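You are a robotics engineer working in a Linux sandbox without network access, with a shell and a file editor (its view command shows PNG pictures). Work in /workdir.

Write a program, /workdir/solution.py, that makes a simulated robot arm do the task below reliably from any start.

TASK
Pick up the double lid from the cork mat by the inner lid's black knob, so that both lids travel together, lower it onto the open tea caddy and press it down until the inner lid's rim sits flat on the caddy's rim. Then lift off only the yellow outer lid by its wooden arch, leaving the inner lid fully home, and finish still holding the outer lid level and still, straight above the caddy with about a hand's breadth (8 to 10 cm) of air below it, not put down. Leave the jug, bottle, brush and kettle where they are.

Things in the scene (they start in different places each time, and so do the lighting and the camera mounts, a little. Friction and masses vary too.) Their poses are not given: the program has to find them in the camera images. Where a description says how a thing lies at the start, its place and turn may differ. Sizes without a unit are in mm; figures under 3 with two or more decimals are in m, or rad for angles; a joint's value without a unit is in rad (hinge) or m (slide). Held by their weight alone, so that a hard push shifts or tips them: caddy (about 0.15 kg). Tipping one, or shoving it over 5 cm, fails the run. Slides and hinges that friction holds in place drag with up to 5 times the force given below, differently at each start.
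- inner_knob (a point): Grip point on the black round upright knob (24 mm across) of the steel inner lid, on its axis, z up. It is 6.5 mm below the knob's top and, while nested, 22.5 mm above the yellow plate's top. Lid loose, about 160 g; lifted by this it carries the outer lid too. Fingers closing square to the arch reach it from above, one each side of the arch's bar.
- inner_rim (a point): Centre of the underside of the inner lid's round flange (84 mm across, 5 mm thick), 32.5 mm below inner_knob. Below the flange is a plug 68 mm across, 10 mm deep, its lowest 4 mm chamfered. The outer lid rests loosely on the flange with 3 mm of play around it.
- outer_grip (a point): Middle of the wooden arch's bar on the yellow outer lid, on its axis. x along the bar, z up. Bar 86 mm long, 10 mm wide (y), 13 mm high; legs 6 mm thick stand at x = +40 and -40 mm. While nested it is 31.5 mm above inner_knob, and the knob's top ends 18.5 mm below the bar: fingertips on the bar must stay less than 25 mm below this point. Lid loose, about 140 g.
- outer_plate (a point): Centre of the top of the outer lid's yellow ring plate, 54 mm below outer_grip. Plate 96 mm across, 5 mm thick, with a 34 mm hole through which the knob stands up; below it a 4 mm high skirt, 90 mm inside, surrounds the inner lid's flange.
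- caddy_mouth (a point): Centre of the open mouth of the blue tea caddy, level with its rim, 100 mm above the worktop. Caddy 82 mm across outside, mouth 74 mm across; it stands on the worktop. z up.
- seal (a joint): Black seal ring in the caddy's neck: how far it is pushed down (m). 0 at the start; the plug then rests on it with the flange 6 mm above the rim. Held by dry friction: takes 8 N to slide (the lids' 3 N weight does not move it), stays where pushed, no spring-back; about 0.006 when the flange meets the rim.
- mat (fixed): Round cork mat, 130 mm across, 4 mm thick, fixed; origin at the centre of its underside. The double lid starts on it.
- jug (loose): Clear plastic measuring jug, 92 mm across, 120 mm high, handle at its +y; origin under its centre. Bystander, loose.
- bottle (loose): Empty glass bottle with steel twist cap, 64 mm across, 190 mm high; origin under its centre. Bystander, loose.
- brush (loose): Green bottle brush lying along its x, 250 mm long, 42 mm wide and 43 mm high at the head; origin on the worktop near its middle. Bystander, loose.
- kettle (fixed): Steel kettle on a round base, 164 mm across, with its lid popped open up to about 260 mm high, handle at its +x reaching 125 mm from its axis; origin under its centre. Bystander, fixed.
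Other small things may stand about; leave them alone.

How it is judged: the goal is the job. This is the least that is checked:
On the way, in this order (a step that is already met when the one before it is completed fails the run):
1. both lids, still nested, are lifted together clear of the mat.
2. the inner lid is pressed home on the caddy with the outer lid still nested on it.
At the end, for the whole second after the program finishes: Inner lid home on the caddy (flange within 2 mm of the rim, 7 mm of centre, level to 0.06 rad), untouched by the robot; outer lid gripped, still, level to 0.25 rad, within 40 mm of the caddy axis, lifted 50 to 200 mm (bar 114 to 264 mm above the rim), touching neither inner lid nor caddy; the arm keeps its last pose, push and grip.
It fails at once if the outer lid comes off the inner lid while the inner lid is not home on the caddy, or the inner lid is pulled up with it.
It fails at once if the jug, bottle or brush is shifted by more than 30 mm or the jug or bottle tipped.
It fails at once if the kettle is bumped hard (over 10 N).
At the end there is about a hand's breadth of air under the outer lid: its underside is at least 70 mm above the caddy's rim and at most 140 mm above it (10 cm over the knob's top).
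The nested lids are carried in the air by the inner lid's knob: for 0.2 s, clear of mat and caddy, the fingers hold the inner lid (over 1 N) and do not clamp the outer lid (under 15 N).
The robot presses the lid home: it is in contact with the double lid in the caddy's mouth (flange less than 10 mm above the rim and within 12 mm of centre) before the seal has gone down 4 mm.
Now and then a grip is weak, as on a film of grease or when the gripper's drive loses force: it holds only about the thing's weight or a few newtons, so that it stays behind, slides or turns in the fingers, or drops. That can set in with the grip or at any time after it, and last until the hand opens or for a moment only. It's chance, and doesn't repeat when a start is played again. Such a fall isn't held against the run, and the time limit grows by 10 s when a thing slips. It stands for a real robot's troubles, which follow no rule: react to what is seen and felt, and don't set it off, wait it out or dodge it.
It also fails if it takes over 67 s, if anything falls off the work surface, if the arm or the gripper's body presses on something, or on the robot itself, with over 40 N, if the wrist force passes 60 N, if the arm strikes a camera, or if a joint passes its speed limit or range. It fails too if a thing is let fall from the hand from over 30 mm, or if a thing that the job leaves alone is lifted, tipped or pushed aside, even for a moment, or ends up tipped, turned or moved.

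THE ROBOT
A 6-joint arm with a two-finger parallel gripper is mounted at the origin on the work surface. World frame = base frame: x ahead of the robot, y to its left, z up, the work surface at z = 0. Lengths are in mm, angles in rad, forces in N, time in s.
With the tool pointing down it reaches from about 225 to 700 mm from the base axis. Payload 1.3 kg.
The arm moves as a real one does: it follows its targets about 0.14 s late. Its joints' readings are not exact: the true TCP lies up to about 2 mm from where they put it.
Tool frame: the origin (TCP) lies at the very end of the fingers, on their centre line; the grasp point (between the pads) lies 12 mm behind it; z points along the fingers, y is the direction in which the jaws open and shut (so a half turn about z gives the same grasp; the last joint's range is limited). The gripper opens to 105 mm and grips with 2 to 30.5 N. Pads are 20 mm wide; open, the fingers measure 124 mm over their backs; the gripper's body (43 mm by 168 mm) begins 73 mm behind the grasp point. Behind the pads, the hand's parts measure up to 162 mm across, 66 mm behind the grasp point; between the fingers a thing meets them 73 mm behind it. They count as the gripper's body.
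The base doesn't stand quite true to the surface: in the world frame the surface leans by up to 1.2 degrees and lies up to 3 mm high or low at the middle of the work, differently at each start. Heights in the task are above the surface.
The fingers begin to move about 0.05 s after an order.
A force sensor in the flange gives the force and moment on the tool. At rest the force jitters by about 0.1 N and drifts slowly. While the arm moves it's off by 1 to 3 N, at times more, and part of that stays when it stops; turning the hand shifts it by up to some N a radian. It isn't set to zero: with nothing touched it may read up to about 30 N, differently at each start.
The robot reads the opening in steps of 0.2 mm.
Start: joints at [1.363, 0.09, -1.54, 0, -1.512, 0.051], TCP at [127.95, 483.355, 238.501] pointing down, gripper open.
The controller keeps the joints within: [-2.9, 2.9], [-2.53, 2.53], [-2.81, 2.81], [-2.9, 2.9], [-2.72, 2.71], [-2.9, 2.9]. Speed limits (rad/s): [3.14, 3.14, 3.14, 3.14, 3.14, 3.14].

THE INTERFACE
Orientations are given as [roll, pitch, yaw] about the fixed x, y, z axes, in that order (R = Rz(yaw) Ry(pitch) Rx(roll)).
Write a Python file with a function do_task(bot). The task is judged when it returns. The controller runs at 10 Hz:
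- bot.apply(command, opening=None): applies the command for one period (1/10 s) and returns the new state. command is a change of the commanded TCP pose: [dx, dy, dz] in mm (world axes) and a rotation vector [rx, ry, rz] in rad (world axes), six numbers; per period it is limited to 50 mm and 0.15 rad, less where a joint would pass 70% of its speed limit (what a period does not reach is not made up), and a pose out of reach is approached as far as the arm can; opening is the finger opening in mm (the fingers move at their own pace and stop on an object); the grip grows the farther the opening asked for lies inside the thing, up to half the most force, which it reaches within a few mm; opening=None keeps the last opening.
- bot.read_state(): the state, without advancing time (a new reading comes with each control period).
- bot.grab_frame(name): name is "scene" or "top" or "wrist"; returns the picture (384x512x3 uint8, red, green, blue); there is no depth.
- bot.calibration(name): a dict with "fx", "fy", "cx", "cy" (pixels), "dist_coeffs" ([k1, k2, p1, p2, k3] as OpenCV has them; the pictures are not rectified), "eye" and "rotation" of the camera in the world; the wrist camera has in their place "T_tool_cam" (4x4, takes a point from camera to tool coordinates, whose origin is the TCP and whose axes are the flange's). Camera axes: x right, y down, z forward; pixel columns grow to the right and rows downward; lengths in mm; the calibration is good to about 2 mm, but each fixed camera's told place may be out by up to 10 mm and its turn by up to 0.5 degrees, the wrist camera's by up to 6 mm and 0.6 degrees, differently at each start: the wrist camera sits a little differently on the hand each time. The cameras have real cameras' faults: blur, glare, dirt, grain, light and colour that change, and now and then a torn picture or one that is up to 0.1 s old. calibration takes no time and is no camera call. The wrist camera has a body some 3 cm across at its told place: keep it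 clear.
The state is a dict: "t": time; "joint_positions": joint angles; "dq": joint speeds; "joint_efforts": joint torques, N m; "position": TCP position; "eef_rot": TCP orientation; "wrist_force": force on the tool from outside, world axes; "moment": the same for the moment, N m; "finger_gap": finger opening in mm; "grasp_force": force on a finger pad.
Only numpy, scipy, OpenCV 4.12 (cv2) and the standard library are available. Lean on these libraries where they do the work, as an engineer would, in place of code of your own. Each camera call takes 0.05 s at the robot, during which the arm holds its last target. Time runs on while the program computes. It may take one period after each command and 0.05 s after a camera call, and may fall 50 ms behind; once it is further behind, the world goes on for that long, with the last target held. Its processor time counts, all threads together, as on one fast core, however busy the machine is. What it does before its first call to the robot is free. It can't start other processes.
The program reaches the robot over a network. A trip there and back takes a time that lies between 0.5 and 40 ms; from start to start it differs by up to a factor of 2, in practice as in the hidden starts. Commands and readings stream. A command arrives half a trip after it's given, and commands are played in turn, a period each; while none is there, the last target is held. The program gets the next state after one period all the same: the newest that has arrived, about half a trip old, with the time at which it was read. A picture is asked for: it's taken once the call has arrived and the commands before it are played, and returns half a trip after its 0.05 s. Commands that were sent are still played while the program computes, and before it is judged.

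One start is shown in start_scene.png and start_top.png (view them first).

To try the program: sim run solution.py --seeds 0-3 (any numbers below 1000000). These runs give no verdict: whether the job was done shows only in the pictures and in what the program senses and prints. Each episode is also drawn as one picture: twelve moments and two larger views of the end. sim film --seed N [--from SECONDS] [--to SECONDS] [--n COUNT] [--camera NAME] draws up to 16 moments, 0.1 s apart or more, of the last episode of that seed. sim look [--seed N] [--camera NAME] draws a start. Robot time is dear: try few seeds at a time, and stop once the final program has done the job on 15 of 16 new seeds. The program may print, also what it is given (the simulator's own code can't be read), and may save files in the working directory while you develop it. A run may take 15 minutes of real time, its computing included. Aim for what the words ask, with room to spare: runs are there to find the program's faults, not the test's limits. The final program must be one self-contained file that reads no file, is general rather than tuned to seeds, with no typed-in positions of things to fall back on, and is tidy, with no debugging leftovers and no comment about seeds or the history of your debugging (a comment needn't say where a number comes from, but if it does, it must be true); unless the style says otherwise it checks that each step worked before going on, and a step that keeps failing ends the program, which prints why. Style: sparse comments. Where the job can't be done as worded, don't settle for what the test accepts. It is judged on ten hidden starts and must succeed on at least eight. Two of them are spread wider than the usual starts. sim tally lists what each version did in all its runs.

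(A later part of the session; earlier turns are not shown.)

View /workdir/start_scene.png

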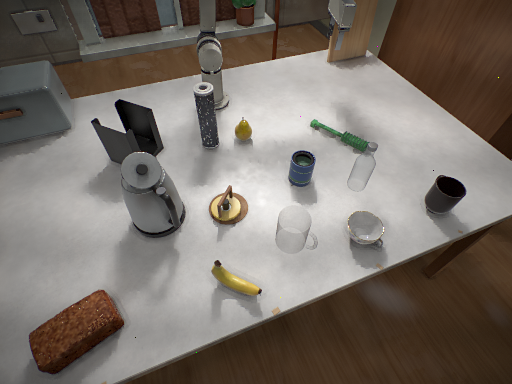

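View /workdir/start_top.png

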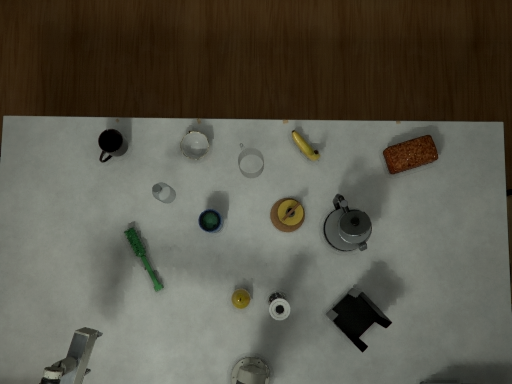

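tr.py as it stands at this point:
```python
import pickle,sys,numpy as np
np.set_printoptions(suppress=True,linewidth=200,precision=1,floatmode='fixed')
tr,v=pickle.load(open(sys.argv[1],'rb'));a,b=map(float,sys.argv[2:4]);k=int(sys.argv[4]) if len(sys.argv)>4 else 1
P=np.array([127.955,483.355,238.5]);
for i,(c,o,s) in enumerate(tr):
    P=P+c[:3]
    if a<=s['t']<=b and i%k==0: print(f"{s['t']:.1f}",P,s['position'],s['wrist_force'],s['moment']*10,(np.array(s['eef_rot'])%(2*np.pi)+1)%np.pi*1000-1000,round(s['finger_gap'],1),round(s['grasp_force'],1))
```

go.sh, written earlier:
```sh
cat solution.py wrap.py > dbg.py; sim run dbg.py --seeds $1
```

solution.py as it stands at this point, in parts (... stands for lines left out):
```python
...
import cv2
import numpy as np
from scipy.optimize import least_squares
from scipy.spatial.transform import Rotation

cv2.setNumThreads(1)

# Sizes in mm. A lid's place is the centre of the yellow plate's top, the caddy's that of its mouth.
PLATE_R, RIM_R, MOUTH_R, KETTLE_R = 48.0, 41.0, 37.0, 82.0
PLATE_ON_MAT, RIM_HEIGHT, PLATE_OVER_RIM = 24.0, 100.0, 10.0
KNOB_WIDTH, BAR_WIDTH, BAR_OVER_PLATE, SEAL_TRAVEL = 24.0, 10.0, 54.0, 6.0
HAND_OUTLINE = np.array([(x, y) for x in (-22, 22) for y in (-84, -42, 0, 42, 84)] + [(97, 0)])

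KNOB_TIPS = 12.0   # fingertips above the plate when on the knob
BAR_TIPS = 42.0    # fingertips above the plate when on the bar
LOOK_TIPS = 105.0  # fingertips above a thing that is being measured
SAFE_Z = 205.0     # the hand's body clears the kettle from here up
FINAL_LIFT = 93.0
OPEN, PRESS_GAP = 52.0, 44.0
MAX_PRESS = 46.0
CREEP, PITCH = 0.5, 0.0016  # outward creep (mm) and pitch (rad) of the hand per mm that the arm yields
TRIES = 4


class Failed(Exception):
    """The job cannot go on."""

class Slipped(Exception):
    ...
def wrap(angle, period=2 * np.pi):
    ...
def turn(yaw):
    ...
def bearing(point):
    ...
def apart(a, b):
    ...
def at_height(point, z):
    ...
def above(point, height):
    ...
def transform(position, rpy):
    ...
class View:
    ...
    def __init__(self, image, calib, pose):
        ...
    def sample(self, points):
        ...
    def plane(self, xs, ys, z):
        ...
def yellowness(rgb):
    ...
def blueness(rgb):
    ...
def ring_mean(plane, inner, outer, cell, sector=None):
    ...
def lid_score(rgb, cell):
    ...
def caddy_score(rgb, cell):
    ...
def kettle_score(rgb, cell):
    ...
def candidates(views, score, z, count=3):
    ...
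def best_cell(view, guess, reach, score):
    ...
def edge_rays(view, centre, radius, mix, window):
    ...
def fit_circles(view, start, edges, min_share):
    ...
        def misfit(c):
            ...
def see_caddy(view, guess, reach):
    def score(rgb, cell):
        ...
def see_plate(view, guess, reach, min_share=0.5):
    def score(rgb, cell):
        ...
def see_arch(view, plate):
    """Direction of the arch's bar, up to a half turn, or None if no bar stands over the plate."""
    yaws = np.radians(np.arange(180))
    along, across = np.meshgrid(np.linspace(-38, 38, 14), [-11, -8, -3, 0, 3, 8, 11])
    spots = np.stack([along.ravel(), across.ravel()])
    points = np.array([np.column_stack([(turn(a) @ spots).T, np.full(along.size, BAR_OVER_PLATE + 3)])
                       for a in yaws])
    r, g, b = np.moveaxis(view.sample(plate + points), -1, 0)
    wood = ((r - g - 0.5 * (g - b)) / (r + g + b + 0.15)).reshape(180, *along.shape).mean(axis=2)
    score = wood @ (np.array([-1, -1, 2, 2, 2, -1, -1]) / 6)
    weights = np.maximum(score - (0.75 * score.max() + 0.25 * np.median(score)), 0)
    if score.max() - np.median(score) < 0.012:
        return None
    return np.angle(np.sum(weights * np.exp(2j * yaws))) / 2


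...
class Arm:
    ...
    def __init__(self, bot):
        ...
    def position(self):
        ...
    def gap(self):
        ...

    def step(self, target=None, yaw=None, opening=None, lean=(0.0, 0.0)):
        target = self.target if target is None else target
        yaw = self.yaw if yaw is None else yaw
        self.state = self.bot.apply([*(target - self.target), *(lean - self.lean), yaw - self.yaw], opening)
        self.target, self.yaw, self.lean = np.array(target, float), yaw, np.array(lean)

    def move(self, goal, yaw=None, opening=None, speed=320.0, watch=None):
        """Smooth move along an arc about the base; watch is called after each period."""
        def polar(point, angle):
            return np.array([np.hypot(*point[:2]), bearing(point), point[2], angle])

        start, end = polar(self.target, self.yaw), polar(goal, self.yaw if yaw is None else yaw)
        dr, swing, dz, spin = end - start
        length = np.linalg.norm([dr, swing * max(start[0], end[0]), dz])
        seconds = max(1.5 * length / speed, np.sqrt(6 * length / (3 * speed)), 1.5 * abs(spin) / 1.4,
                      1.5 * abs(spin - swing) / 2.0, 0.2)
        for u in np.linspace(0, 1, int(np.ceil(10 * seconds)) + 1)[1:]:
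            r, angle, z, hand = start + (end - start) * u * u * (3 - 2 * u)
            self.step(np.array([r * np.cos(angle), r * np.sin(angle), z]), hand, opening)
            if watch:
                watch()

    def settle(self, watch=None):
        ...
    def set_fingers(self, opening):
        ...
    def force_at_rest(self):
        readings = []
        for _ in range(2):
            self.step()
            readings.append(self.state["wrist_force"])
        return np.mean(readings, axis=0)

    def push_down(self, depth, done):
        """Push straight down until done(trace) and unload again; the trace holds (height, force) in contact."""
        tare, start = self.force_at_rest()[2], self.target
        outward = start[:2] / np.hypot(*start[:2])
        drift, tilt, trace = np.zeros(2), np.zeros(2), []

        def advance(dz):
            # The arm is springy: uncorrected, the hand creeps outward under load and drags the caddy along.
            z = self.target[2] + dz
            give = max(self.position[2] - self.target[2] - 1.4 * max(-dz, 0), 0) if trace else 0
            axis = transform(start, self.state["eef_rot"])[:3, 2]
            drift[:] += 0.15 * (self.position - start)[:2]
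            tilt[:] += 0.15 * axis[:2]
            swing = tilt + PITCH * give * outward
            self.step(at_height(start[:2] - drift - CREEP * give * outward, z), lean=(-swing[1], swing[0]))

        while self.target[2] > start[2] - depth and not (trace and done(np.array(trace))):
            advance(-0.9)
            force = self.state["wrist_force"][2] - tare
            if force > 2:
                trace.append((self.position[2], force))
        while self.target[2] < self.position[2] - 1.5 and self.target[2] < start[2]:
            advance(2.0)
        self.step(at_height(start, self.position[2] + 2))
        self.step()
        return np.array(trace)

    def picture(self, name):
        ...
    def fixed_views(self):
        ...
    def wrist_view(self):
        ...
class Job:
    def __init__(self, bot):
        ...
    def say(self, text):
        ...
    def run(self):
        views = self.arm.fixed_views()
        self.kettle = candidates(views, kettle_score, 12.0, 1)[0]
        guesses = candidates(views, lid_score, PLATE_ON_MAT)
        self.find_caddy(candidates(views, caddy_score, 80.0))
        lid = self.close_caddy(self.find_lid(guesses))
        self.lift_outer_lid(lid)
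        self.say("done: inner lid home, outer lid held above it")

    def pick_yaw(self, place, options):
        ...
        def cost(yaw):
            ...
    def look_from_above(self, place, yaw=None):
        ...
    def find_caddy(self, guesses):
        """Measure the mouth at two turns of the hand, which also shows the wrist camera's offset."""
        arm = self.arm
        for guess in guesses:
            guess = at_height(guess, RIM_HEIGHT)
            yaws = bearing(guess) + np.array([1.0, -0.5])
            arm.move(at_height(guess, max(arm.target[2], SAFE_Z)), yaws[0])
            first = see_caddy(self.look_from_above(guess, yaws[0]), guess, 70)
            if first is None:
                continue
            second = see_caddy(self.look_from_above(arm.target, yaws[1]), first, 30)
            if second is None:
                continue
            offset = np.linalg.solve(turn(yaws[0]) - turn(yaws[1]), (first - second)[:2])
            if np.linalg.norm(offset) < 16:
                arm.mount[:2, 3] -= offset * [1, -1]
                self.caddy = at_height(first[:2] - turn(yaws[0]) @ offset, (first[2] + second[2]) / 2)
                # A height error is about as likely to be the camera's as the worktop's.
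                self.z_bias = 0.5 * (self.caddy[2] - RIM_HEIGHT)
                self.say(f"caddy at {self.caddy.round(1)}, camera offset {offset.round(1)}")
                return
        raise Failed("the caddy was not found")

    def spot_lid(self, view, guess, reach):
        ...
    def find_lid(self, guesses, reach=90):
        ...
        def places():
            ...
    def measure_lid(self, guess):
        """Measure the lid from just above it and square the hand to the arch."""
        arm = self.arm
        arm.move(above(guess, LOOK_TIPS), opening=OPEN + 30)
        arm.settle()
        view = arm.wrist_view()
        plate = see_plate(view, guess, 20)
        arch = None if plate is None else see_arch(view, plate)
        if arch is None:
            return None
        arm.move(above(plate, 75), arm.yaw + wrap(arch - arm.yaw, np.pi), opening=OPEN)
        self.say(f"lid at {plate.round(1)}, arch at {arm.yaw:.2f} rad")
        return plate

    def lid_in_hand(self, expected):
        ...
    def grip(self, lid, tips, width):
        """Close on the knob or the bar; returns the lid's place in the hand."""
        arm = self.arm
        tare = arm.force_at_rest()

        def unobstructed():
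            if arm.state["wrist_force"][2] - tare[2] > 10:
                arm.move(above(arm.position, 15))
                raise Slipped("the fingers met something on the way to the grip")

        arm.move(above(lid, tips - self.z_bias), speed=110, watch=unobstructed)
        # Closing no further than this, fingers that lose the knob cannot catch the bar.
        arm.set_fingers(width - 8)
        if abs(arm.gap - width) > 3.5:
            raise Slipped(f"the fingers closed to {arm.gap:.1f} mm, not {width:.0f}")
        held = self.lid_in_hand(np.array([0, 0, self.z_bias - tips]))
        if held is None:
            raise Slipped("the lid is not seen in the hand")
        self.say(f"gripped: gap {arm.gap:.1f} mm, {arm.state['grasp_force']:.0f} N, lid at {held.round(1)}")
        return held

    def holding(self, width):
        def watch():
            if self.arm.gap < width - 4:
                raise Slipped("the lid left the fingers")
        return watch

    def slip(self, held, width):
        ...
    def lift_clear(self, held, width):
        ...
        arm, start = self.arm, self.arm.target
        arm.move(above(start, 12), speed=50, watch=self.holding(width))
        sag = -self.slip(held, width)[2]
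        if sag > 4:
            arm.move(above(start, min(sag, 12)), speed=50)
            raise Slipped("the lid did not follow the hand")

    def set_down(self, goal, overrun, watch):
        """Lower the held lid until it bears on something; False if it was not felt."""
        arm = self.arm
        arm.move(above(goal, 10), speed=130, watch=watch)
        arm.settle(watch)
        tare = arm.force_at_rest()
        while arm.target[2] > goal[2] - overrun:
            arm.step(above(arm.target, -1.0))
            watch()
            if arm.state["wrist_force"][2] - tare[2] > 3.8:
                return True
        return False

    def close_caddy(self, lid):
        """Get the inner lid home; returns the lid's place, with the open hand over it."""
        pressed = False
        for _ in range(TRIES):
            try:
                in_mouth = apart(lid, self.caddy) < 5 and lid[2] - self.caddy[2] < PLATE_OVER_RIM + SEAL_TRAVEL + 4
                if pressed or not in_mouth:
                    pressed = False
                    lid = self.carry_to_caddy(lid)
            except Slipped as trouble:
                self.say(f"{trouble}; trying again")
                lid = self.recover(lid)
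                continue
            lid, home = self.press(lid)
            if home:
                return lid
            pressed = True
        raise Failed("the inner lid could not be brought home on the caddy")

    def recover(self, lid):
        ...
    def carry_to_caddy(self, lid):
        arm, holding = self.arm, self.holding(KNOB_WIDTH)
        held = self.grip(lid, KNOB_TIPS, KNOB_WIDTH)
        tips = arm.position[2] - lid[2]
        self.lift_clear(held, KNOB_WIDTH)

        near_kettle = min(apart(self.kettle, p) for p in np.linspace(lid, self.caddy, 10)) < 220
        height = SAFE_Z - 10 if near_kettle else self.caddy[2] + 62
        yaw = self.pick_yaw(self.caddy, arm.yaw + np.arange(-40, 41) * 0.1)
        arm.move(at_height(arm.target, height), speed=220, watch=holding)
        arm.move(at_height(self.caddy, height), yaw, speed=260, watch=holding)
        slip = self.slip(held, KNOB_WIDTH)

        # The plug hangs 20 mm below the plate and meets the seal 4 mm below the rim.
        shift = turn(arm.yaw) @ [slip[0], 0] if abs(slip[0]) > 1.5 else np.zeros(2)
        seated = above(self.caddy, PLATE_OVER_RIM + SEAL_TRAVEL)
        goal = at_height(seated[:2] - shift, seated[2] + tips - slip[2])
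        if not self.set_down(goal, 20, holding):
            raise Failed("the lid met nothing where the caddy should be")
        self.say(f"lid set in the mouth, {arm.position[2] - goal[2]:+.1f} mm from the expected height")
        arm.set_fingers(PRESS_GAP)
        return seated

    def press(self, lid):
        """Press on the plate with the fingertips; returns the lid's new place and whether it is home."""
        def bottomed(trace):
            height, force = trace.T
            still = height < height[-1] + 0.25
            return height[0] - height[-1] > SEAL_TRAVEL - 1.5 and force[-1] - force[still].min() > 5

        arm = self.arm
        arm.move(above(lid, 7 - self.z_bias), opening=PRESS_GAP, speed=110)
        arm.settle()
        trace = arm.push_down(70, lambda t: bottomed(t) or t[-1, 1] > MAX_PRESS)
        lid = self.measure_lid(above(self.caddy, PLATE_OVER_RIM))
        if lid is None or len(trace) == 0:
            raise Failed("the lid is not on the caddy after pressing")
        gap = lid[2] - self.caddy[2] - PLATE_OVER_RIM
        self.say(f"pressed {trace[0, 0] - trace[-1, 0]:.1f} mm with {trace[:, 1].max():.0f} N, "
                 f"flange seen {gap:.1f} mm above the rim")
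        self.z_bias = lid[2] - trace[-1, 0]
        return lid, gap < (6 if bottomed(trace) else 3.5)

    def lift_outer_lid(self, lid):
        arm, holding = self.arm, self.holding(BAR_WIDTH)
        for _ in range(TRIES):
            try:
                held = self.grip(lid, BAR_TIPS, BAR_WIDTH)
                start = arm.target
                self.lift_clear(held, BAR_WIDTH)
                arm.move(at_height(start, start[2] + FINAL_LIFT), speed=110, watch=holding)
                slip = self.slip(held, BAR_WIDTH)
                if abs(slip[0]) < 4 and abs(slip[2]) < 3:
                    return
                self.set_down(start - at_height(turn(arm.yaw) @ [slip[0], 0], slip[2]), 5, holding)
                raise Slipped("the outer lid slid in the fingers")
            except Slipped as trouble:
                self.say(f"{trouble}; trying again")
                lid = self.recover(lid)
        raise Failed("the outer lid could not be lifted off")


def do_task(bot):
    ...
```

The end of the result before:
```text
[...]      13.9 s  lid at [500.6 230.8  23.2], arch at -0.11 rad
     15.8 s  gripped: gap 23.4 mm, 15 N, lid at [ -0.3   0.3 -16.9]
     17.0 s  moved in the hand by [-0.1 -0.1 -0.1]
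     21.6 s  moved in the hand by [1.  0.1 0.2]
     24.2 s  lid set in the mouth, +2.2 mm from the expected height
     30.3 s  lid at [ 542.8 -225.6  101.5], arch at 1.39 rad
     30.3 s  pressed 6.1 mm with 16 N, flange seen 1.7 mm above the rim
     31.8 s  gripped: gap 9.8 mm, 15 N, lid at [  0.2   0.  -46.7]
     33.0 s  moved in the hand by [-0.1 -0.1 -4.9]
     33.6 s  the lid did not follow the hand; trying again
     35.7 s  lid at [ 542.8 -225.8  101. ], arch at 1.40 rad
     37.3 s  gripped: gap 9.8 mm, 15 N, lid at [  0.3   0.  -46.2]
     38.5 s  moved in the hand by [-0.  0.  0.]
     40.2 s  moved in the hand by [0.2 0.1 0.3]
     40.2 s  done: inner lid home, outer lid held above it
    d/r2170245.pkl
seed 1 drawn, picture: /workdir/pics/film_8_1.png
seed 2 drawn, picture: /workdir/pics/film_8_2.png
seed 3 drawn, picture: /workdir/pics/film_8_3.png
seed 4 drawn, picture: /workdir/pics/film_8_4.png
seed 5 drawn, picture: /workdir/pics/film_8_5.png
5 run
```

```bash
cd /workdir; python3 tr.py d/r2170245.pkl 23.5 29.5; echo;  python3 tr.py d/r2169530.pkl 14 21.7 2; python3 tr.py d/r2170245.pkl 31.4 33.8 2
```

```text
23.6 [ 531.1 -224.4  128.5] [ 531.1 -224.4  129.8] [  4.0 -21.1  -6.4] [-12.2  -4.0   8.4] [   0.1   -0.1 1389.0] 23.4 15.2
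23.7 [ 531.1 -224.4  127.5] [ 531.1 -224.4  128.8] [  3.7 -21.1  -6.5] [-12.3  -4.0   8.6] [   0.0   -0.1 1389.0] 23.4 15.2
23.8 [ 531.1 -224.4  126.5] [ 531.1 -224.4  127.8] [  4.0 -21.2  -6.7] [-12.3  -4.0   8.6] [   0.0   -0.1 1389.0] 23.4 15.2
23.9 [ 531.1 -224.4  125.5] [ 531.1 -224.4  126.8] [  4.0 -21.0  -6.6] [-12.4  -4.0   8.6] [   0.0   -0.1 1389.0] 23.4 15.2
24.0 [ 531.1 -224.4  124.5] [ 531.1 -224.4  125.8] [  4.0 -20.9  -6.7] [-12.2  -4.0   8.5] [  -0.0   -0.1 1389.0] 23.4 15.2
24.1 [ 531.1 -224.4  123.5] [ 531.4 -224.6  125.5] [  3.1 -21.2  -4.4] [-12.3  -2.8   8.6] [  -1.0    0.2 1388.8] 23.4 15.2
24.2 [ 531.1 -224.4  122.5] [ 531.8 -224.8  125.4] [  2.5 -21.1  -1.9] [-12.1  -2.5   8.5] [  -2.6    0.5 1388.8] 23.4 15.2
24.3 [ 531.1 -224.4  122.5] [ 532.1 -224.9  124.8] [  3.8 -21.3  -3.7] [-12.5  -4.0   8.5] [  -3.8    0.8 1388.9] 27.2 0.0
24.4 [ 531.1 -224.4  122.5] [ 531.4 -224.7  123.1] [  3.8 -20.8  -4.2] [-12.1  -4.1   8.5] [  -1.2    0.4 1388.9] 41.1 0.0
24.5 [ 531.1 -224.4  122.5] [ 531.2 -224.6  122.6] [  4.0 -20.9  -4.2] [-12.2  -3.9   8.5] [  -0.3    0.2 1388.9] 43.7 0.0
24.6 [ 531.1 -224.4  122.5] [ 531.2 -224.6  122.5] [  3.8 -20.9  -3.7] [-12.2  -3.9   8.4] [  -0.2    0.2 1388.9] 44.0 0.0
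24.7 [ 531.1 -224.4  121.4] [ 531.2 -224.6  122.4] [  4.1 -21.0  -3.9] [-12.3  -3.9   8.5] [  -0.3    0.2 1388.9] 44.0 0.0
24.8 [ 531.1 -224.4  119.3] [ 531.2 -224.6  121.8] [  4.4 -20.8  -3.9] [-12.1  -4.0   8.4] [  -0.6    0.3 1388.9] 44.0 0.0
24.9 [ 531.1 -224.4  118.2] [ 531.1 -224.6  120.0] [  4.5 -21.0  -3.8] [-12.3  -4.1   8.6] [  -0.0    0.2 1388.9] 44.0 0.0
25.0 [ 531.1 -224.4  118.2] [ 530.9 -224.5  118.6] [  4.1 -21.3  -3.8] [-12.4  -4.0   8.6] [   0.5    0.1 1388.9] 44.0 0.0
25.1 [ 531.1 -224.4  118.2] [ 531.0 -224.5  118.2] [  4.4 -20.9  -3.8] [-12.3  -4.0   8.5] [   0.4    0.1 1388.9] 44.0 0.0
25.2 [ 531.1 -224.4  118.2] [ 531.0 -224.6  118.1] [  4.3 -21.0  -3.8] [-12.3  -4.1   8.6] [   0.2    0.1 1388.9] 44.0 0.0
25.3 [ 531.1 -224.4  118.2] [ 531.1 -224.6  118.2] [  4.2 -21.1  -3.6] [-12.4  -4.0   8.6] [   0.1    0.2 1388.9] 44.0 0.0
25.4 [ 531.1 -224.4  118.2] [ 531.1 -224.6  118.2] [  4.4 -20.9  -3.8] [-12.3  -4.1   8.6] [   0.1    0.2 1388.9] 44.0 0.0
25.5 [ 531.1 -224.4  117.3] [ 531.1 -224.6  118.1] [  4.3 -20.9  -3.7] [-12.3  -4.0   8.5] [  -0.1    0.2 1388.8] 44.0 0.0
25.6 [ 531.1 -224.4  116.4] [ 531.2 -224.6  117.8] [  4.3 -21.0  -3.5] [-12.3  -3.9   8.5] [  -0.6    0.3 1388.9] 44.0 0.0
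25.7 [ 531.1 -224.3  115.5] [ 531.1 -224.6  116.8] [  4.7 -20.8  -3.6] [-12.2  -4.0   8.5] [  -0.1    0.2 1388.9] 44.0 0.0
25.8 [ 531.1 -224.3  114.6] [ 531.0 -224.6  115.8] [  4.0 -21.2  -3.3] [-12.3  -3.8   8.5] [   0.2    0.1 1388.9] 44.0 0.0
25.9 [ 531.1 -224.3  113.7] [ 531.0 -224.5  114.9] [  4.2 -21.0  -3.5] [-12.3  -3.9   8.5] [   0.2    0.1 1388.9] 44.0 0.0
26.0 [ 531.1 -224.3  112.8] [ 531.0 -224.6  114.0] [  4.1 -21.2  -3.7] [-12.2  -4.1   8.5] [   0.2    0.1 1388.9] 44.0 0.0
26.1 [ 531.1 -224.3  111.9] [ 531.0 -224.5  113.1] [  3.9 -20.6  -3.5] [-12.2  -3.9   8.5] [   0.2    0.1 1388.9] 44.0 0.0
26.2 [ 531.2 -224.2  111.0] [ 531.0 -224.6  112.3] [  3.7 -20.9  -1.6] [-11.6  -3.0   8.6] [   0.1    0.1 1388.9] 44.0 1.1
26.3 [ 531.0 -224.2  110.1] [ 531.4 -224.7  112.3] [  3.4 -20.5  -1.0] [-11.5  -2.1   8.5] [  -1.2    0.4 1388.9] 44.0 1.4
26.4 [ 530.5 -223.9  109.2] [ 531.6 -224.8  112.2] [  3.0 -20.4   1.4] [-10.9  -0.7   8.5] [  -2.1    0.6 1388.9] 44.0 2.6
26.5 [ 530.1 -223.7  108.3] [ 531.6 -224.8  112.2] [  2.8 -20.2   3.3] [-10.3   0.1   8.4] [  -2.3    0.6 1388.9] 44.0 3.6
26.6 [ 529.6 -223.5  107.4] [ 531.6 -224.8  112.2] [  2.6 -20.0   4.8] [-10.0   0.3   8.5] [  -2.4    0.6 1388.9] 44.0 4.2
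26.7 [ 529.1 -223.3  106.5] [ 531.6 -224.8  112.0] [  2.9 -20.4   5.1] [-10.3  -0.5   8.5] [  -2.2    0.6 1388.9] 44.0 4.4
26.8 [ 528.7 -223.1  105.6] [ 531.6 -224.8  111.3] [  3.4 -20.6   5.2] [-11.0  -1.9   8.4] [  -1.9    0.5 1388.9] 44.0 4.4
26.9 [ 528.5 -223.0  104.7] [ 531.6 -224.7  110.7] [  4.1 -20.8   5.4] [-11.5  -2.9   8.3] [  -1.7    0.4 1388.8] 44.0 4.4
27.0 [ 528.3 -222.9  103.8] [ 531.6 -224.7  110.0] [  4.4 -21.1   5.3] [-11.8  -3.9   8.4] [  -1.5    0.3 1388.8] 44.0 4.4
27.1 [ 528.1 -222.8  102.9] [ 531.6 -224.7  109.3] [  5.3 -21.3   5.1] [-12.2  -4.7   8.5] [  -1.5    0.3 1388.8] 44.0 4.4
27.2 [ 528.0 -222.7  102.0] [ 531.6 -224.7  108.6] [  5.2 -21.5   5.2] [-12.2  -5.3   8.5] [  -1.4    0.2 1388.8] 44.0 4.4
27.3 [ 527.9 -222.7  101.1] [ 531.5 -224.7  107.8] [  5.1 -21.3   5.0] [-12.5  -5.5   8.5] [  -1.3    0.2 1388.8] 44.0 4.4
27.4 [ 527.7 -222.6  100.2] [ 531.5 -224.7  107.0] [  5.4 -21.4   5.0] [-12.5  -6.1   8.6] [  -1.2    0.1 1388.8] 44.0 4.4
27.5 [ 527.6 -222.5   99.3] [ 531.6 -224.7  106.3] [  5.5 -21.5   6.4] [-12.2  -5.5   8.5] [  -1.3    0.1 1388.8] 44.0 5.2
27.6 [ 527.5 -222.5   98.4] [ 531.6 -224.7  106.2] [  4.4 -21.0   8.4] [-11.2  -2.9   8.5] [  -1.4    0.2 1388.8] 44.0 6.1
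27.7 [ 527.0 -222.3   97.5] [ 531.6 -224.7  106.2] [  3.5 -20.6  10.6] [-10.5  -0.7   8.5] [  -1.6    0.2 1388.8] 44.0 7.1
27.8 [ 526.5 -222.1   96.6] [ 531.6 -224.7  106.2] [  3.0 -20.5  12.1] [-9.9  0.2  8.5] [  -1.7    0.2 1388.8] 44.0 8.0
27.9 [ 525.4 -221.6   98.6] [ 531.6 -224.7  106.2] [  3.3 -20.5  12.5] [-9.8  0.2  8.4] [  -1.7    0.2 1388.8] 44.0 8.2
28.0 [ 526.3 -221.9  100.6] [ 531.6 -224.7  106.2] [  5.8 -21.4  10.8] [-11.9  -5.0   8.4] [  -1.5    0.2 1388.8] 44.0 7.3
28.1 [ 527.1 -222.3  102.6] [ 531.3 -224.6  106.2] [  6.5 -22.1  10.2] [-13.2  -7.6   8.5] [  -0.6    0.1 1388.8] 44.0 6.9
28.2 [ 528.0 -222.7  104.6] [ 531.0 -224.5  106.2] [  6.5 -21.8   8.3] [-13.5  -8.3   8.5] [   0.8   -0.2 1388.8] 44.0 6.2
28.3 [ 529.0 -223.0  106.6] [ 530.7 -224.4  106.2] [  6.6 -21.7   6.0] [-13.5  -8.6   8.6] [   1.8   -0.4 1388.8] 44.0 5.1
28.4 [ 531.1 -224.4  108.6] [ 530.6 -224.3  106.3] [  5.6 -21.9   4.1] [-13.1  -7.6   8.5] [   2.4   -0.5 1388.8] 44.0 4.0
28.5 [ 531.1 -224.4  108.6] [ 530.6 -224.3  106.3] [  4.7 -21.3   2.5] [-12.7  -5.7   8.6] [   2.4   -0.6 1388.8] 44.0 3.3
28.6 [ 531.1 -224.4  112.7] [ 530.3 -224.2  106.3] [  2.2 -20.7   3.1] [-11.8  -2.5   8.5] [   3.7   -0.8 1388.8] 47.8 3.5
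28.7 [ 531.1 -224.4  123.6] [ 528.9 -223.7  106.7] [  3.2 -21.3  -3.7] [-12.2  -3.2   8.6] [   9.2   -1.8 1388.7] 66.9 0.2
28.8 [ 531.1 -224.4  139.1] [ 527.6 -223.2  112.7] [  2.5 -21.2  -5.0] [-12.1  -4.1   8.7] [  14.8   -2.8 1388.7] 80.1 0.0
28.9 [ 531.1 -224.4  156.8] [ 529.1 -223.7  128.8] [  4.0 -20.6  -4.5] [-12.1  -4.1   8.5] [   9.9   -2.0 1388.8] 81.7 0.0
29.0 [ 531.1 -224.4  174.5] [ 530.4 -224.2  147.6] [  4.5 -21.5  -4.9] [-12.2  -4.2   8.6] [   4.8   -1.1 1388.8] 82.0 0.0
29.1 [ 531.1 -224.4  190.0] [ 530.8 -224.4  165.3] [  4.0 -21.1  -5.1] [-12.1  -4.2   8.4] [   3.5   -0.8 1388.8] 82.0 0.0
29.2 [ 531.1 -224.4  200.9] [ 531.0 -224.4  181.3] [  3.1 -21.9  -4.2] [-12.3  -4.2   8.6] [   2.6   -0.7 1388.8] 82.0 0.0
29.3 [ 531.1 -224.4  205.0] [ 531.2 -224.5  194.1] [  4.4 -20.7  -4.1] [-12.1  -4.1   8.5] [   1.2   -0.4 1388.8] 82.0 0.0
29.4 [ 531.1 -224.4  205.0] [ 531.3 -224.6  201.5] [  3.9 -21.1  -4.1] [-12.2  -4.1   8.5] [  -0.1   -0.2 1388.8] 82.0 0.0
29.5 [ 531.1 -224.4  205.0] [ 531.1 -224.5  203.7] [  4.0 -21.2  -4.2] [-12.2  -4.1   8.5] [   0.5   -0.3 1388.8] 82.0 0.0

14.0 [390.8 190.5  35.9] [390.8 190.7  36.1] [ 8.1 -1.7  1.1] [ 0.1 -0.8  0.0] [  0.4  -0.2 -41.0] 23.4 15.2
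14.4 [390.8 190.5  38.2] [390.8 190.7  36.1] [ 7.7 -1.8  1.3] [-0.1 -0.4  0.0] [  0.4  -0.2 -41.0] 23.4 15.2
14.6 [390.8 190.5  43.1] [388.7 189.5  36.1] [ 8.5 -1.6 -2.6] [ 0.1 -1.6  0.0] [ -3.8   6.6 -41.1] 23.4 15.2
14.8 [390.8 190.5  47.2] [387.5 188.8  40.5] [ 8.2 -1.9 -3.4] [-0.3 -1.2 -0.0] [ -4.8   8.2 -41.1] 23.4 15.2
15.0 [390.8 190.5  47.9] [389.7 190.1  46.2] [ 8.3 -1.9 -3.2] [-0.1 -1.3 -0.0] [ -1.1   2.3 -41.1] 23.4 15.2
15.2 [390.8 190.5  47.9] [390.3 190.4  47.4] [ 8.6 -2.0 -3.1] [-0.2 -1.2  0.0] [ -0.3   1.0 -41.0] 23.4 15.2
15.6 [390.8 190.5  59.2] [390.2 190.3  50.2] [ 8.6 -2.2 -4.1] [-0.2 -1.4 -0.0] [ -0.7   1.6 -41.0] 23.4 15.2
15.8 [390.8 190.5  86.3] [390.4 190.5  67.6] [ 8.8 -1.8 -3.6] [-0.3 -1.4 -0.0] [ -0.5   1.2 -41.0] 23.4 15.2
16.0 [390.8 190.5 118.7] [391.0 190.8  97.1] [ 9.0 -2.7 -3.7] [-0.2 -1.3 -0.0] [  0.5  -0.3 -41.0] 23.4 15.2
16.2 [390.8 190.5 145.8] [391.2 190.9 128.3] [ 8.9 -2.4 -3.5] [-0.2 -1.3  0.0] [  1.2  -1.4 -41.0] 23.4 15.2
16.4 [390.8 190.5 157.2] [391.3 190.9 150.8] [ 8.4 -2.2 -2.5] [-0.2 -1.2  0.0] [  1.3  -2.1 -40.9] 23.4 15.2
16.6 [396.5 184.2 157.2] [392.0 189.3 157.0] [ 8.2 -1.4 -3.3] [ 0.1 -0.9  0.1] [  0.6  -0.8 -41.3] 23.4 15.2
16.8 [411.3 166.5 157.2] [401.4 179.2 159.7] [ 8.1 -1.4 -4.2] [ 0.3 -0.6  0.0] [  2.9  -4.8 -46.0] 23.2 15.3
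17.0 [431.6 138.8 157.2] [417.8 157.8 158.2] [ 8.4 -1.2 -2.8] [ 0.1 -1.2  0.1] [  0.7  -1.1 -56.3] 23.2 15.2
17.2 [453.5 102.8 157.2] [438.6 127.5 158.1] [ 8.7 -0.7 -3.6] [ 0.1 -1.3  0.1] [  0.4  -0.6 -69.6] 23.2 15.2
17.4 [473.5  61.2 157.2] [460.1  89.7 158.1] [ 8.9 -2.1 -3.1] [ 0.0 -1.3  0.1] [  0.4  -1.0 -84.8] 23.2 15.2
17.6 [489.2  17.6 157.2] [479.1  47.4 158.1] [ 8.0 -1.2 -2.8] [-0.2 -1.5  0.1] [   0.6   -2.0 -100.7] 23.2 15.2
17.8 [499.7 -23.0 157.2] [493.1   4.4 158.1] [ 9.0 -1.3 -3.0] [-0.4 -1.4  0.1] [   0.2   -1.9 -115.8] 23.2 15.2
18.0 [505.5 -55.3 157.2] [502.0 -33.9 158.0] [ 8.8 -1.6 -3.0] [-0.5 -1.3  0.1] [   0.0   -1.8 -128.8] 23.2 15.2
18.2 [507.8 -73.8 157.2] [506.4 -62.1 157.7] [ 9.1 -2.7 -2.8] [-0.7 -1.4  0.1] [  -0.1   -1.2 -137.9] 23.2 15.2
18.4 [508.1 -76.4 157.2] [507.9 -74.8 157.3] [ 8.6 -1.8 -2.8] [-0.6 -1.4  0.1] [  -0.1   -0.2 -141.2] 23.2 15.2
18.6 [508.1 -76.4 157.2] [508.1 -76.1 157.2] [ 8.5 -1.8 -3.0] [-0.2 -1.4  0.1] [  -0.1    0.0 -140.5] 23.2 15.2
19.0 [508.7 -76.5 152.7] [508.2 -76.3 156.6] [ 8.2 -1.4 -2.6] [-0.2 -1.0  0.1] [  -0.1    0.6 -140.8] 23.2 15.2
19.2 [509.7 -76.6 145.8] [510.9 -76.7 152.6] [ 8.7 -2.2 -2.7] [-0.3 -1.4  0.1] [   0.1   -4.5 -141.0] 23.2 15.2
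19.4 [509.8 -76.6 144.4] [510.2 -76.7 145.8] [ 8.2 -2.0 -2.9] [-0.2 -1.2  0.1] [  -0.1   -0.6 -140.9] 23.2 15.2
19.6 [509.8 -76.6 144.4] [510.0 -76.7 144.8] [ 8.4 -1.9 -2.8] [-0.3 -1.4  0.1] [  -0.1   -0.4 -140.9] 23.2 15.2
19.8 [509.8 -76.6 144.4] [509.9 -76.7 144.5] [ 8.7 -2.0 -2.5] [-0.3 -1.4  0.1] [  -0.1   -0.2 -140.9] 23.2 15.2
20.0 [509.8 -76.6 142.4] [510.0 -76.7 144.0] [ 8.2 -1.8 -2.1] [-0.2 -1.4  0.1] [  -0.1   -0.7 -140.9] 23.2 15.2
20.2 [509.8 -76.6 140.4] [509.8 -76.7 141.8] [ 8.4 -1.9 -2.5] [-0.3 -1.3  0.1] [  -0.1    0.1 -140.9] 23.2 15.2
20.4 [509.8 -76.6 138.4] [509.8 -76.7 139.8] [ 8.2 -1.8 -2.5] [-0.2 -1.3  0.1] [  -0.1    0.0 -141.0] 23.2 15.2
20.6 [509.8 -76.6 136.4] [509.8 -76.7 137.8] [ 8.7 -1.9 -2.5] [-0.2 -1.4  0.1] [  -0.1    0.0 -140.9] 23.2 15.2
20.8 [509.8 -76.6 134.4] [509.8 -76.7 135.8] [ 7.9 -2.0 -2.9] [-0.3 -1.2  0.1] [  -0.1   -0.0 -140.9] 23.2 15.2
21.0 [509.8 -76.6 132.4] [509.8 -76.7 133.8] [ 8.6 -1.7 -2.4] [-0.2 -1.2  0.0] [  -0.1   -0.0 -140.9] 23.2 15.2
21.2 [509.8 -76.6 130.4] [510.6 -76.8 133.6] [ 6.7 -2.2  3.1] [0.1 1.8 0.3] [  -0.1   -2.8 -141.0] 23.2 15.3
21.4 [509.8 -76.6 130.4] [510.2 -76.8 130.9] [ 8.5 -1.9  0.2] [-0.4 -1.1  0.1] [  -0.1   -1.2 -141.0] 41.1 0.0
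21.6 [509.8 -76.6 130.4] [509.9 -76.7 130.3] [ 8.7 -2.2  0.5] [-0.3 -1.1  0.1] [  -0.1   -0.1 -141.0] 44.0 0.0
31.6 [ 542.8 -225.6  148.5] [ 542.9 -225.6  148.6] [  3.4 -21.1  -4.4] [-12.3  -4.0   8.6] [  -0.2    0.1 1390.7] 9.8 15.2
31.9 [ 542.8 -225.6  149.2] [ 542.9 -225.6  148.6] [  4.1 -21.0  -3.8] [-12.2  -3.9   8.5] [  -0.3    0.1 1390.7] 9.8 15.2
32.1 [ 542.8 -225.6  153.2] [ 542.2 -225.4  148.6] [  4.1 -21.6  -3.9] [-12.6  -4.4   8.6] [   2.2   -0.3 1390.7] 10.0 9.3
32.3 [ 542.8 -225.6  158.1] [ 541.1 -225.0  150.5] [  4.2 -20.7  -4.9] [-12.3  -4.0   8.7] [   7.9   -1.3 1390.7] 10.0 9.3
32.5 [ 542.8 -225.6  160.5] [ 542.0 -225.3  155.8] [  4.4 -20.9  -5.0] [-12.1  -4.2   8.6] [   5.5   -0.9 1390.7] 9.8 15.2
32.7 [ 542.8 -225.6  160.5] [ 542.6 -225.5  159.4] [  4.1 -21.0  -5.8] [-12.1  -4.0   8.5] [   1.7   -0.2 1390.7] 9.8 15.2
33.1 [ 542.8 -225.6  160.0] [ 542.8 -225.6  160.4] [  4.1 -21.1  -5.6] [-12.1  -4.2   8.6] [   0.3   -0.0 1390.7] 9.8 15.2
33.3 [ 542.8 -225.6  157.0] [ 543.2 -225.7  160.4] [  4.2 -20.7  -5.7] [-12.0  -4.2   8.5] [  -1.1    0.2 1390.7] 9.8 15.2
33.5 [ 542.8 -225.6  154.0] [ 544.3 -226.1  159.4] [  3.9 -21.1  -5.4] [-12.3  -4.0   8.5] [  -6.0    1.1 1390.7] 9.8 15.2
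33.7 [ 542.8 -225.6  153.4] [ 543.8 -226.0  157.1] [  4.1 -21.1  -3.7] [-12.4  -3.8   8.5] [  -5.8    1.1 1390.7] 13.6 0.0
```

```bash
cd /workdir; cat > ed.py <<'E'
s=open('solution.py').read()
def rep(a,b):
    global s
    assert s.count(a)==1,a
    s=s.replace(a,b)
def between(a,b,new):
    global s
    i=s.index(a);j=s.index(b,i);s=s[:i]+new+s[j:]
def save(): open('solution.py','w').write(s)
E
python3 - <<'E'
import ed
from ed import rep,between,save
rep("KNOB_WIDTH, BAR_WIDTH, BAR_OVER_PLATE, SEAL_TRAVEL = 24.0, 10.0, 54.0, 6.0","KNOB_WIDTH, BAR_WIDTH, BAR_TOP, SEAL_TRAVEL = 24.0, 10.0, 60.5, 6.0")
rep("BAR_OVER_PLATE + 3","BAR_TOP - 3")
rep("MAX_PRESS = 46.0\n","MAX_PRESS, FIRM_GRIP = 46.0, 12.0\n")
rep('''def wrap(''','''class Loosening(Slipped):
    """The thing is still in the hand, but the grip is giving way."""


def wrap(''')
rep('''speed=320.0, watch=None):
        """Smooth move along an arc about the base; watch is called after each period."""''','''speed=320.0, watch=None, bow=0.0):
        """Smooth move along an arc about the base, bowed outward; watch is called after each period."""''')
rep('''(3 - 2 * u)
''','''(3 - 2 * u)
            r += bow * np.sin(np.pi * u)
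''')
rep("def push_down(self, depth, done):","def push_down(self, depth, pace, done):")
rep("give = max(self.position[2] - self.target[2] - 1.4 * max(-dz, 0), 0) if trace else 0","give = max(self.position[2] - self.target[2] + LAG * dz, -3) if trace else 0")
rep("TRIES = 4","LAG = 1.4  # periods by which the arm follows its target\nTRIES = 5")
rep("advance(-0.9)","advance(-pace)")
rep("if force > 2:","if force > 2.5:")
between("        while self.target[2] < self.position[2] - 1.5","        return np.array(trace)",'''        floor = self.position[2]
        while self.position[2] < floor + 0.6 and self.target[2] < floor + 12:
            advance(2.5)
        self.step(at_height(start, self.target[2]))
''')
rep('''                # A height error is about as likely to be the camera's as the worktop's.
                self.z_bias = 0.5 * (self.caddy[2] - RIM_HEIGHT)
''','')
rep('''        lid = self.close_caddy(self.find_lid(guesses))
''','''        lid = self.find_lid(guesses)
        self.feel_height(lid)
        lid = self.close_caddy(lid)
''')
rep('''        arm.move(above(plate, 75), arm.yaw + wrap(arch - arm.yaw, np.pi), opening=OPEN)
        self.say(f"lid at {plate.round(1)}, arch at {arm.yaw:.2f} rad")
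        return plate
''','''        arm.move(above(plate, BAR_TOP + 14), arm.yaw + wrap(arch - arm.yaw, np.pi), opening=OPEN)
        self.say(f"lid at {plate.round(1)}, arch at {arm.yaw:.2f} rad")
        return plate

    def feel_height(self, lid):
        """Touch the top of the arch with the shut fingers to learn the camera's height error."""
        arm = self.arm
        arm.set_fingers(1.0)
        trace = arm.push_down(30, 1.5, lambda t: len(t) > 1)
        if len(trace) == 0:
            raise Failed("the arch was not felt where it was seen")
        self.z_bias = lid[2] + BAR_TOP - trace[-1, 0]
        self.say(f"camera height error {self.z_bias:.1f} mm")
        arm.set_fingers(OPEN)
''')
rep('''        held = self.lid_in_hand(np.array''','''        if arm.state["grasp_force"] < FIRM_GRIP:
            raise Slipped(f"the grip is only {arm.state['grasp_force']:.0f} N")
        held = self.lid_in_hand(np.array''')
between("    def holding(","    def set_down(",'''    def holding(self, width, firmly=False):
        """A watch that raises once the grip is lost or, if it has to be firm, once it weakens."""
        def watch():
            if self.arm.gap < width - 4:
                raise Slipped("the lid left the fingers")
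            if firmly and self.arm.state["grasp_force"] < FIRM_GRIP:
                raise Loosening("the grip went weak")
        return watch

    def slip(self, held, watch):
        """How far the lid has moved in the hand since it was gripped."""
        self.arm.settle(watch)
        now = self.lid_in_hand(held)
        if now is None:
            raise Slipped("the lid is no longer seen in the hand")
        self.say(f"moved in the hand by {(now - held).round(1)}")
        return now - held

    def lift(self, held, width, height, speed):
        """Lift a little, then all the way; a lid that is not held firmly is set down again."""
        arm, start = self.arm, self.arm.target
        firmly, slip = self.holding(width, firmly=True), np.zeros(3)
        try:
            # The bow offsets the inward jog that joint friction causes as the arm starts to rise.
            for z, pace, bow in ((start[2] + 12, 50, 2.0), (height, speed, 0.0)):
                arm.move(at_height(start, z), speed=pace, watch=firmly, bow=bow)
                slip = self.slip(held, firmly)
                if abs(slip[0]) > 4 or abs(slip[2]) > 4:
                    raise Loosening("the lid slid in the fingers")
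        except Loosening:
            goal = start - at_height(turn(arm.yaw) @ [slip[0], 0], slip[2])
            self.set_down(goal, 4, self.holding(width))
            raise

''')
rep('''        arm.move(above(goal, 10), speed=130, watch=watch)
        arm.settle(watch)
''','''        if arm.target[2] > goal[2] + 9:
            arm.move(above(goal, 9), speed=180, watch=watch)
        arm.settle(watch)
''')
rep("arm.step(above(arm.target, -1.0))","arm.step(above(arm.target, -1.2))")
rep('''        self.lift_clear(held, KNOB_WIDTH)

''','')
rep('''        arm.move(at_height(arm.target, height), speed=220, watch=holding)
''','''        self.lift(held, KNOB_WIDTH, height, speed=220)
''')
rep("slip = self.slip(held, KNOB_WIDTH)","slip = self.slip(held, holding)")
rep("arm.move(above(lid, 7 - self.z_bias), opening=PRESS_GAP, speed=110)","arm.move(above(lid, 6 - self.z_bias), opening=PRESS_GAP, speed=110)")
rep("arm.push_down(70, lambda","arm.push_down(70, 1.0, lambda")
between("        arm, holding = self.arm, self.holding(BAR_WIDTH)","            except Slipped",'''        for _ in range(TRIES):
            try:
                held = self.grip(lid, BAR_TIPS, BAR_WIDTH)
                self.lift(held, BAR_WIDTH, self.arm.target[2] + FINAL_LIFT, speed=130)
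                return
''')
save()
E
sh go.sh 6-11
```

```text
seed 6: ran (36.31 s, 0.36 s of it while the program computed)
  peaks (forces smoothed over 0.04 s; joint_speed as a share of its limit): {'wrist_N': 14.33, 'joint_speed': 0.42}
  printed:
      7.0 s  caddy at [605.6 240.6 105.4], camera offset [-1.  -2.7]
     11.8 s  lid at [544.4 -49.3  30.2], arch at -1.01 rad
     14.7 s  camera height error 2.8 mm
     17.1 s  gripped: gap 23.4 mm, 15 N, lid at [-1.1 -2.7 -9.2]
     18.3 s  moved in the hand by [-0.2  0.  -0.5]
     19.9 s  moved in the hand by [-1.1 -0.6 -1. ]
     22.3 s  moved in the hand by [-0.6 -0.3 -1.1]
     24.5 s  lid set in the mouth, -0.3 mm from the expected height
     30.5 s  lid at [601.  240.3 114.8], arch at -1.02 rad
     30.5 s  pressed 6.1 mm with 14 N, flange seen -0.6 mm above the rim
     32.0 s  gripped: gap 9.8 mm, 15 N, lid at [  0.   -0.9 -40.8]
     33.2 s  moved in the hand by [0.  0.2 0.1]
     35.0 s  moved in the hand by [0.5 0.2 0.6]
     35.0 s  done: inner lid home, outer lid held above it
    d/r2172144.pkl
seed 7: ran (36.01 s, 0.4 s of it while the program computed)
  peaks (forces smoothed over 0.04 s; joint_speed as a share of its limit): {'wrist_N': 18.42, 'joint_speed': 0.43}
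  printed:
      7.1 s  caddy at [498.5 -22.9  98.8], camera offset [-2.   0.2]
     12.3 s  lid at [463.5 128.8  26.9], arch at 1.17 rad
     15.1 s  camera height error -0.2 mm
     17.6 s  gripped: gap 23.4 mm, 15 N, lid at [ -1.6   1.9 -13.2]
     18.7 s  moved in the hand by [ 0.1 -0.1 -0.4]
     20.2 s  moved in the hand by [-2.2 -0.2 -2.2]
     22.1 s  moved in the hand by [-1.7 -0.1 -2.2]
     24.2 s  lid set in the mouth, +0.2 mm from the expected height
     30.2 s  lid at [495.1 -21.6 107.8], arch at 0.01 rad
     30.2 s  pressed 6.0 mm with 17 N, flange seen -1.0 mm above the rim
     31.8 s  gripped: gap 9.8 mm, 15 N, lid at [  0.2   0.8 -45.9]
     33.0 s  moved in the hand by [ 0.  -0.3  0.1]
     34.7 s  moved in the hand by [-0.1 -0.3  0.1]
     34.7 s  done: inner lid home, outer lid held above it
    d/r2172135.pkl
seed 8: ran (33.94 s, 0.49 s of it while the program computed)
  peaks (forces smoothed over 0.04 s; joint_speed as a share of its limit): {'wrist_N': 18.13, 'joint_speed': 0.42}
  printed:
      6.5 s  caddy at [489.6 144.9  99.1], camera offset [-2.5 -0. ]
     10.2 s  lid at [477.1 -54.4  25. ], arch at -0.09 rad
     13.0 s  camera height error 0.1 mm
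     15.5 s  gripped: gap 23.4 mm, 15 N, lid at [ -2.4  -0.1 -12.8]
     16.6 s  moved in the hand by [-1.   0.1 -1.3]
     18.2 s  moved in the hand by [-1.6 -0.1 -1.9]
     20.0 s  moved in the hand by [-1.2 -0.1 -1.7]
     22.2 s  lid set in the mouth, -0.3 mm from the expected height
     28.2 s  lid at [484.9 144.  108.4], arch at -0.08 rad
     28.2 s  pressed 6.1 mm with 17 N, flange seen -0.7 mm above the rim
     29.7 s  gripped: gap 9.8 mm, 15 N, lid at [  0.    0.2 -44.5]
     30.9 s  moved in the hand by [-0.3  0.  -0.3]
     32.6 s  moved in the hand by [-0.2 -0.  -0.1]
     32.6 s  done: inner lid home, outer lid held above it
    d/r2172107.pkl
seed 9: ran (38.75 s, 0.25 s of it while the program computed)
  peaks (forces smoothed over 0.04 s; joint_speed as a share of its limit): {'wrist_N': 16.7, 'joint_speed': 0.42}
  printed:
      9.1 s  caddy at [ 627.5 -201.2   99.4], camera offset [ 0.3 -4.1]
     13.6 s  lid at [515.6  91.3  23.2], arch at -0.24 rad
     16.3 s  camera height error -0.4 mm
     18.8 s  gripped: gap 23.4 mm, 15 N, lid at [ -3.   -1.2 -12.2]
     20.0 s  moved in the hand by [-0.3  0.1 -0.8]
     21.7 s  moved in the hand by [-0.8 -0.1 -1.2]
     24.2 s  moved in the hand by [-0.2 -0.1 -0.9]
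     26.6 s  lid set in the mouth, -0.7 mm from the expected height
     32.8 s  lid at [ 624.1 -202.8  107.9], arch at 0.33 rad
     32.8 s  pressed 6.1 mm with 15 N, flange seen -1.5 mm above the rim
     34.4 s  gripped: gap 9.8 mm, 15 N, lid at [ -0.1  -0.  -43.7]
     35.7 s  moved in the hand by [0.4 0.  0.7]
     37.5 s  moved in the hand by [0.2 0.1 0.9]
     37.5 s  done: inner lid home, outer lid held above it
    d/r2172165.pkl
seed 10: ran (34.66 s, 0.43 s of it while the program computed)
  peaks (forces smoothed over 0.04 s; joint_speed as a share of its limit): {'wrist_N': 18.33, 'joint_speed': 0.42}
  printed:
      7.0 s  caddy at [582.  129.3  96.9], camera offset [-4.8  3.3]
     10.8 s  lid at [572.7 -94.5  21.7], arch at -0.25 rad
     13.3 s  camera height error -4.0 mm
     15.8 s  gripped: gap 23.4 mm, 15 N, lid at [ -3.4  -1.5 -17.6]
     17.0 s  moved in the hand by [-0.  -0.  -0.3]
     18.6 s  moved in the hand by [-0.4  0.3 -1.1]
     20.5 s  moved in the hand by [-0.   0.2 -0.8]
     22.5 s  lid set in the mouth, +1.5 mm from the expected height
     28.8 s  lid at [578.  128.7 107.8], arch at -0.22 rad
     28.8 s  pressed 6.2 mm with 18 N, flange seen 0.9 mm above the rim
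     30.4 s  gripped: gap 9.8 mm, 15 N, lid at [ -0.1  -0.2 -48.5]
     31.6 s  moved in the hand by [ 0.2 -0.3  0.4]
     33.3 s  moved in the hand by [ 0.  -0.3  0.3]
     33.3 s  done: inner lid home, outer lid held above it
    d/r2172750.pkl
seed 11: ran (34.82 s, 0.37 s of it while the program computed)
  peaks (forces smoothed over 0.04 s; joint_speed as a share of its limit): {'wrist_N': 18.29, 'joint_speed': 0.42}
  printed:
      7.0 s  caddy at [589.5 135.8  90.9], camera offset [-6.  -4.5]
     11.6 s  lid at [470.8  -2.   16.9], arch at 0.67 rad
     14.1 s  camera height error -3.2 mm
     16.5 s  gripped: gap 23.4 mm, 15 N, lid at [ -1.2   2.5 -15. ]
     17.7 s  moved in the hand by [ 0.5 -0.1 -0.2]
     19.2 s  moved in the hand by [-2.7 -0.2 -3.2]
     21.0 s  moved in the hand by [-0.6 -0.6 -0.9]
     23.0 s  lid set in the mouth, +0.9 mm from the expected height
     29.2 s  lid at [584.9 136.6  99.1], arch at 0.26 rad
     29.2 s  pressed 6.1 mm with 18 N, flange seen -1.8 mm above the rim
     30.6 s  gripped: gap 9.8 mm, 15 N, lid at [  0.3   0.4 -48.3]
     31.8 s  moved in the hand by [-0.1  0.2 -0.3]
     33.5 s  moved in the hand by [-0.1 -0.1  1.2]
     33.5 s  done: inner lid home, outer lid held above it
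    d/r2172779.pkl
seed 6 drawn, picture: /workdir/pics/film_14_6.png
seed 7 drawn, picture: /workdir/pics/film_14_7.png
seed 8 drawn, picture: /workdir/pics/film_14_8.png
seed 9 drawn, picture: /workdir/pics/film_14_9.png
seed 10 drawn, picture: /workdir/pics/film_14_10.png
seed 11 drawn, picture: /workdir/pics/film_14_11.png
6 run
```

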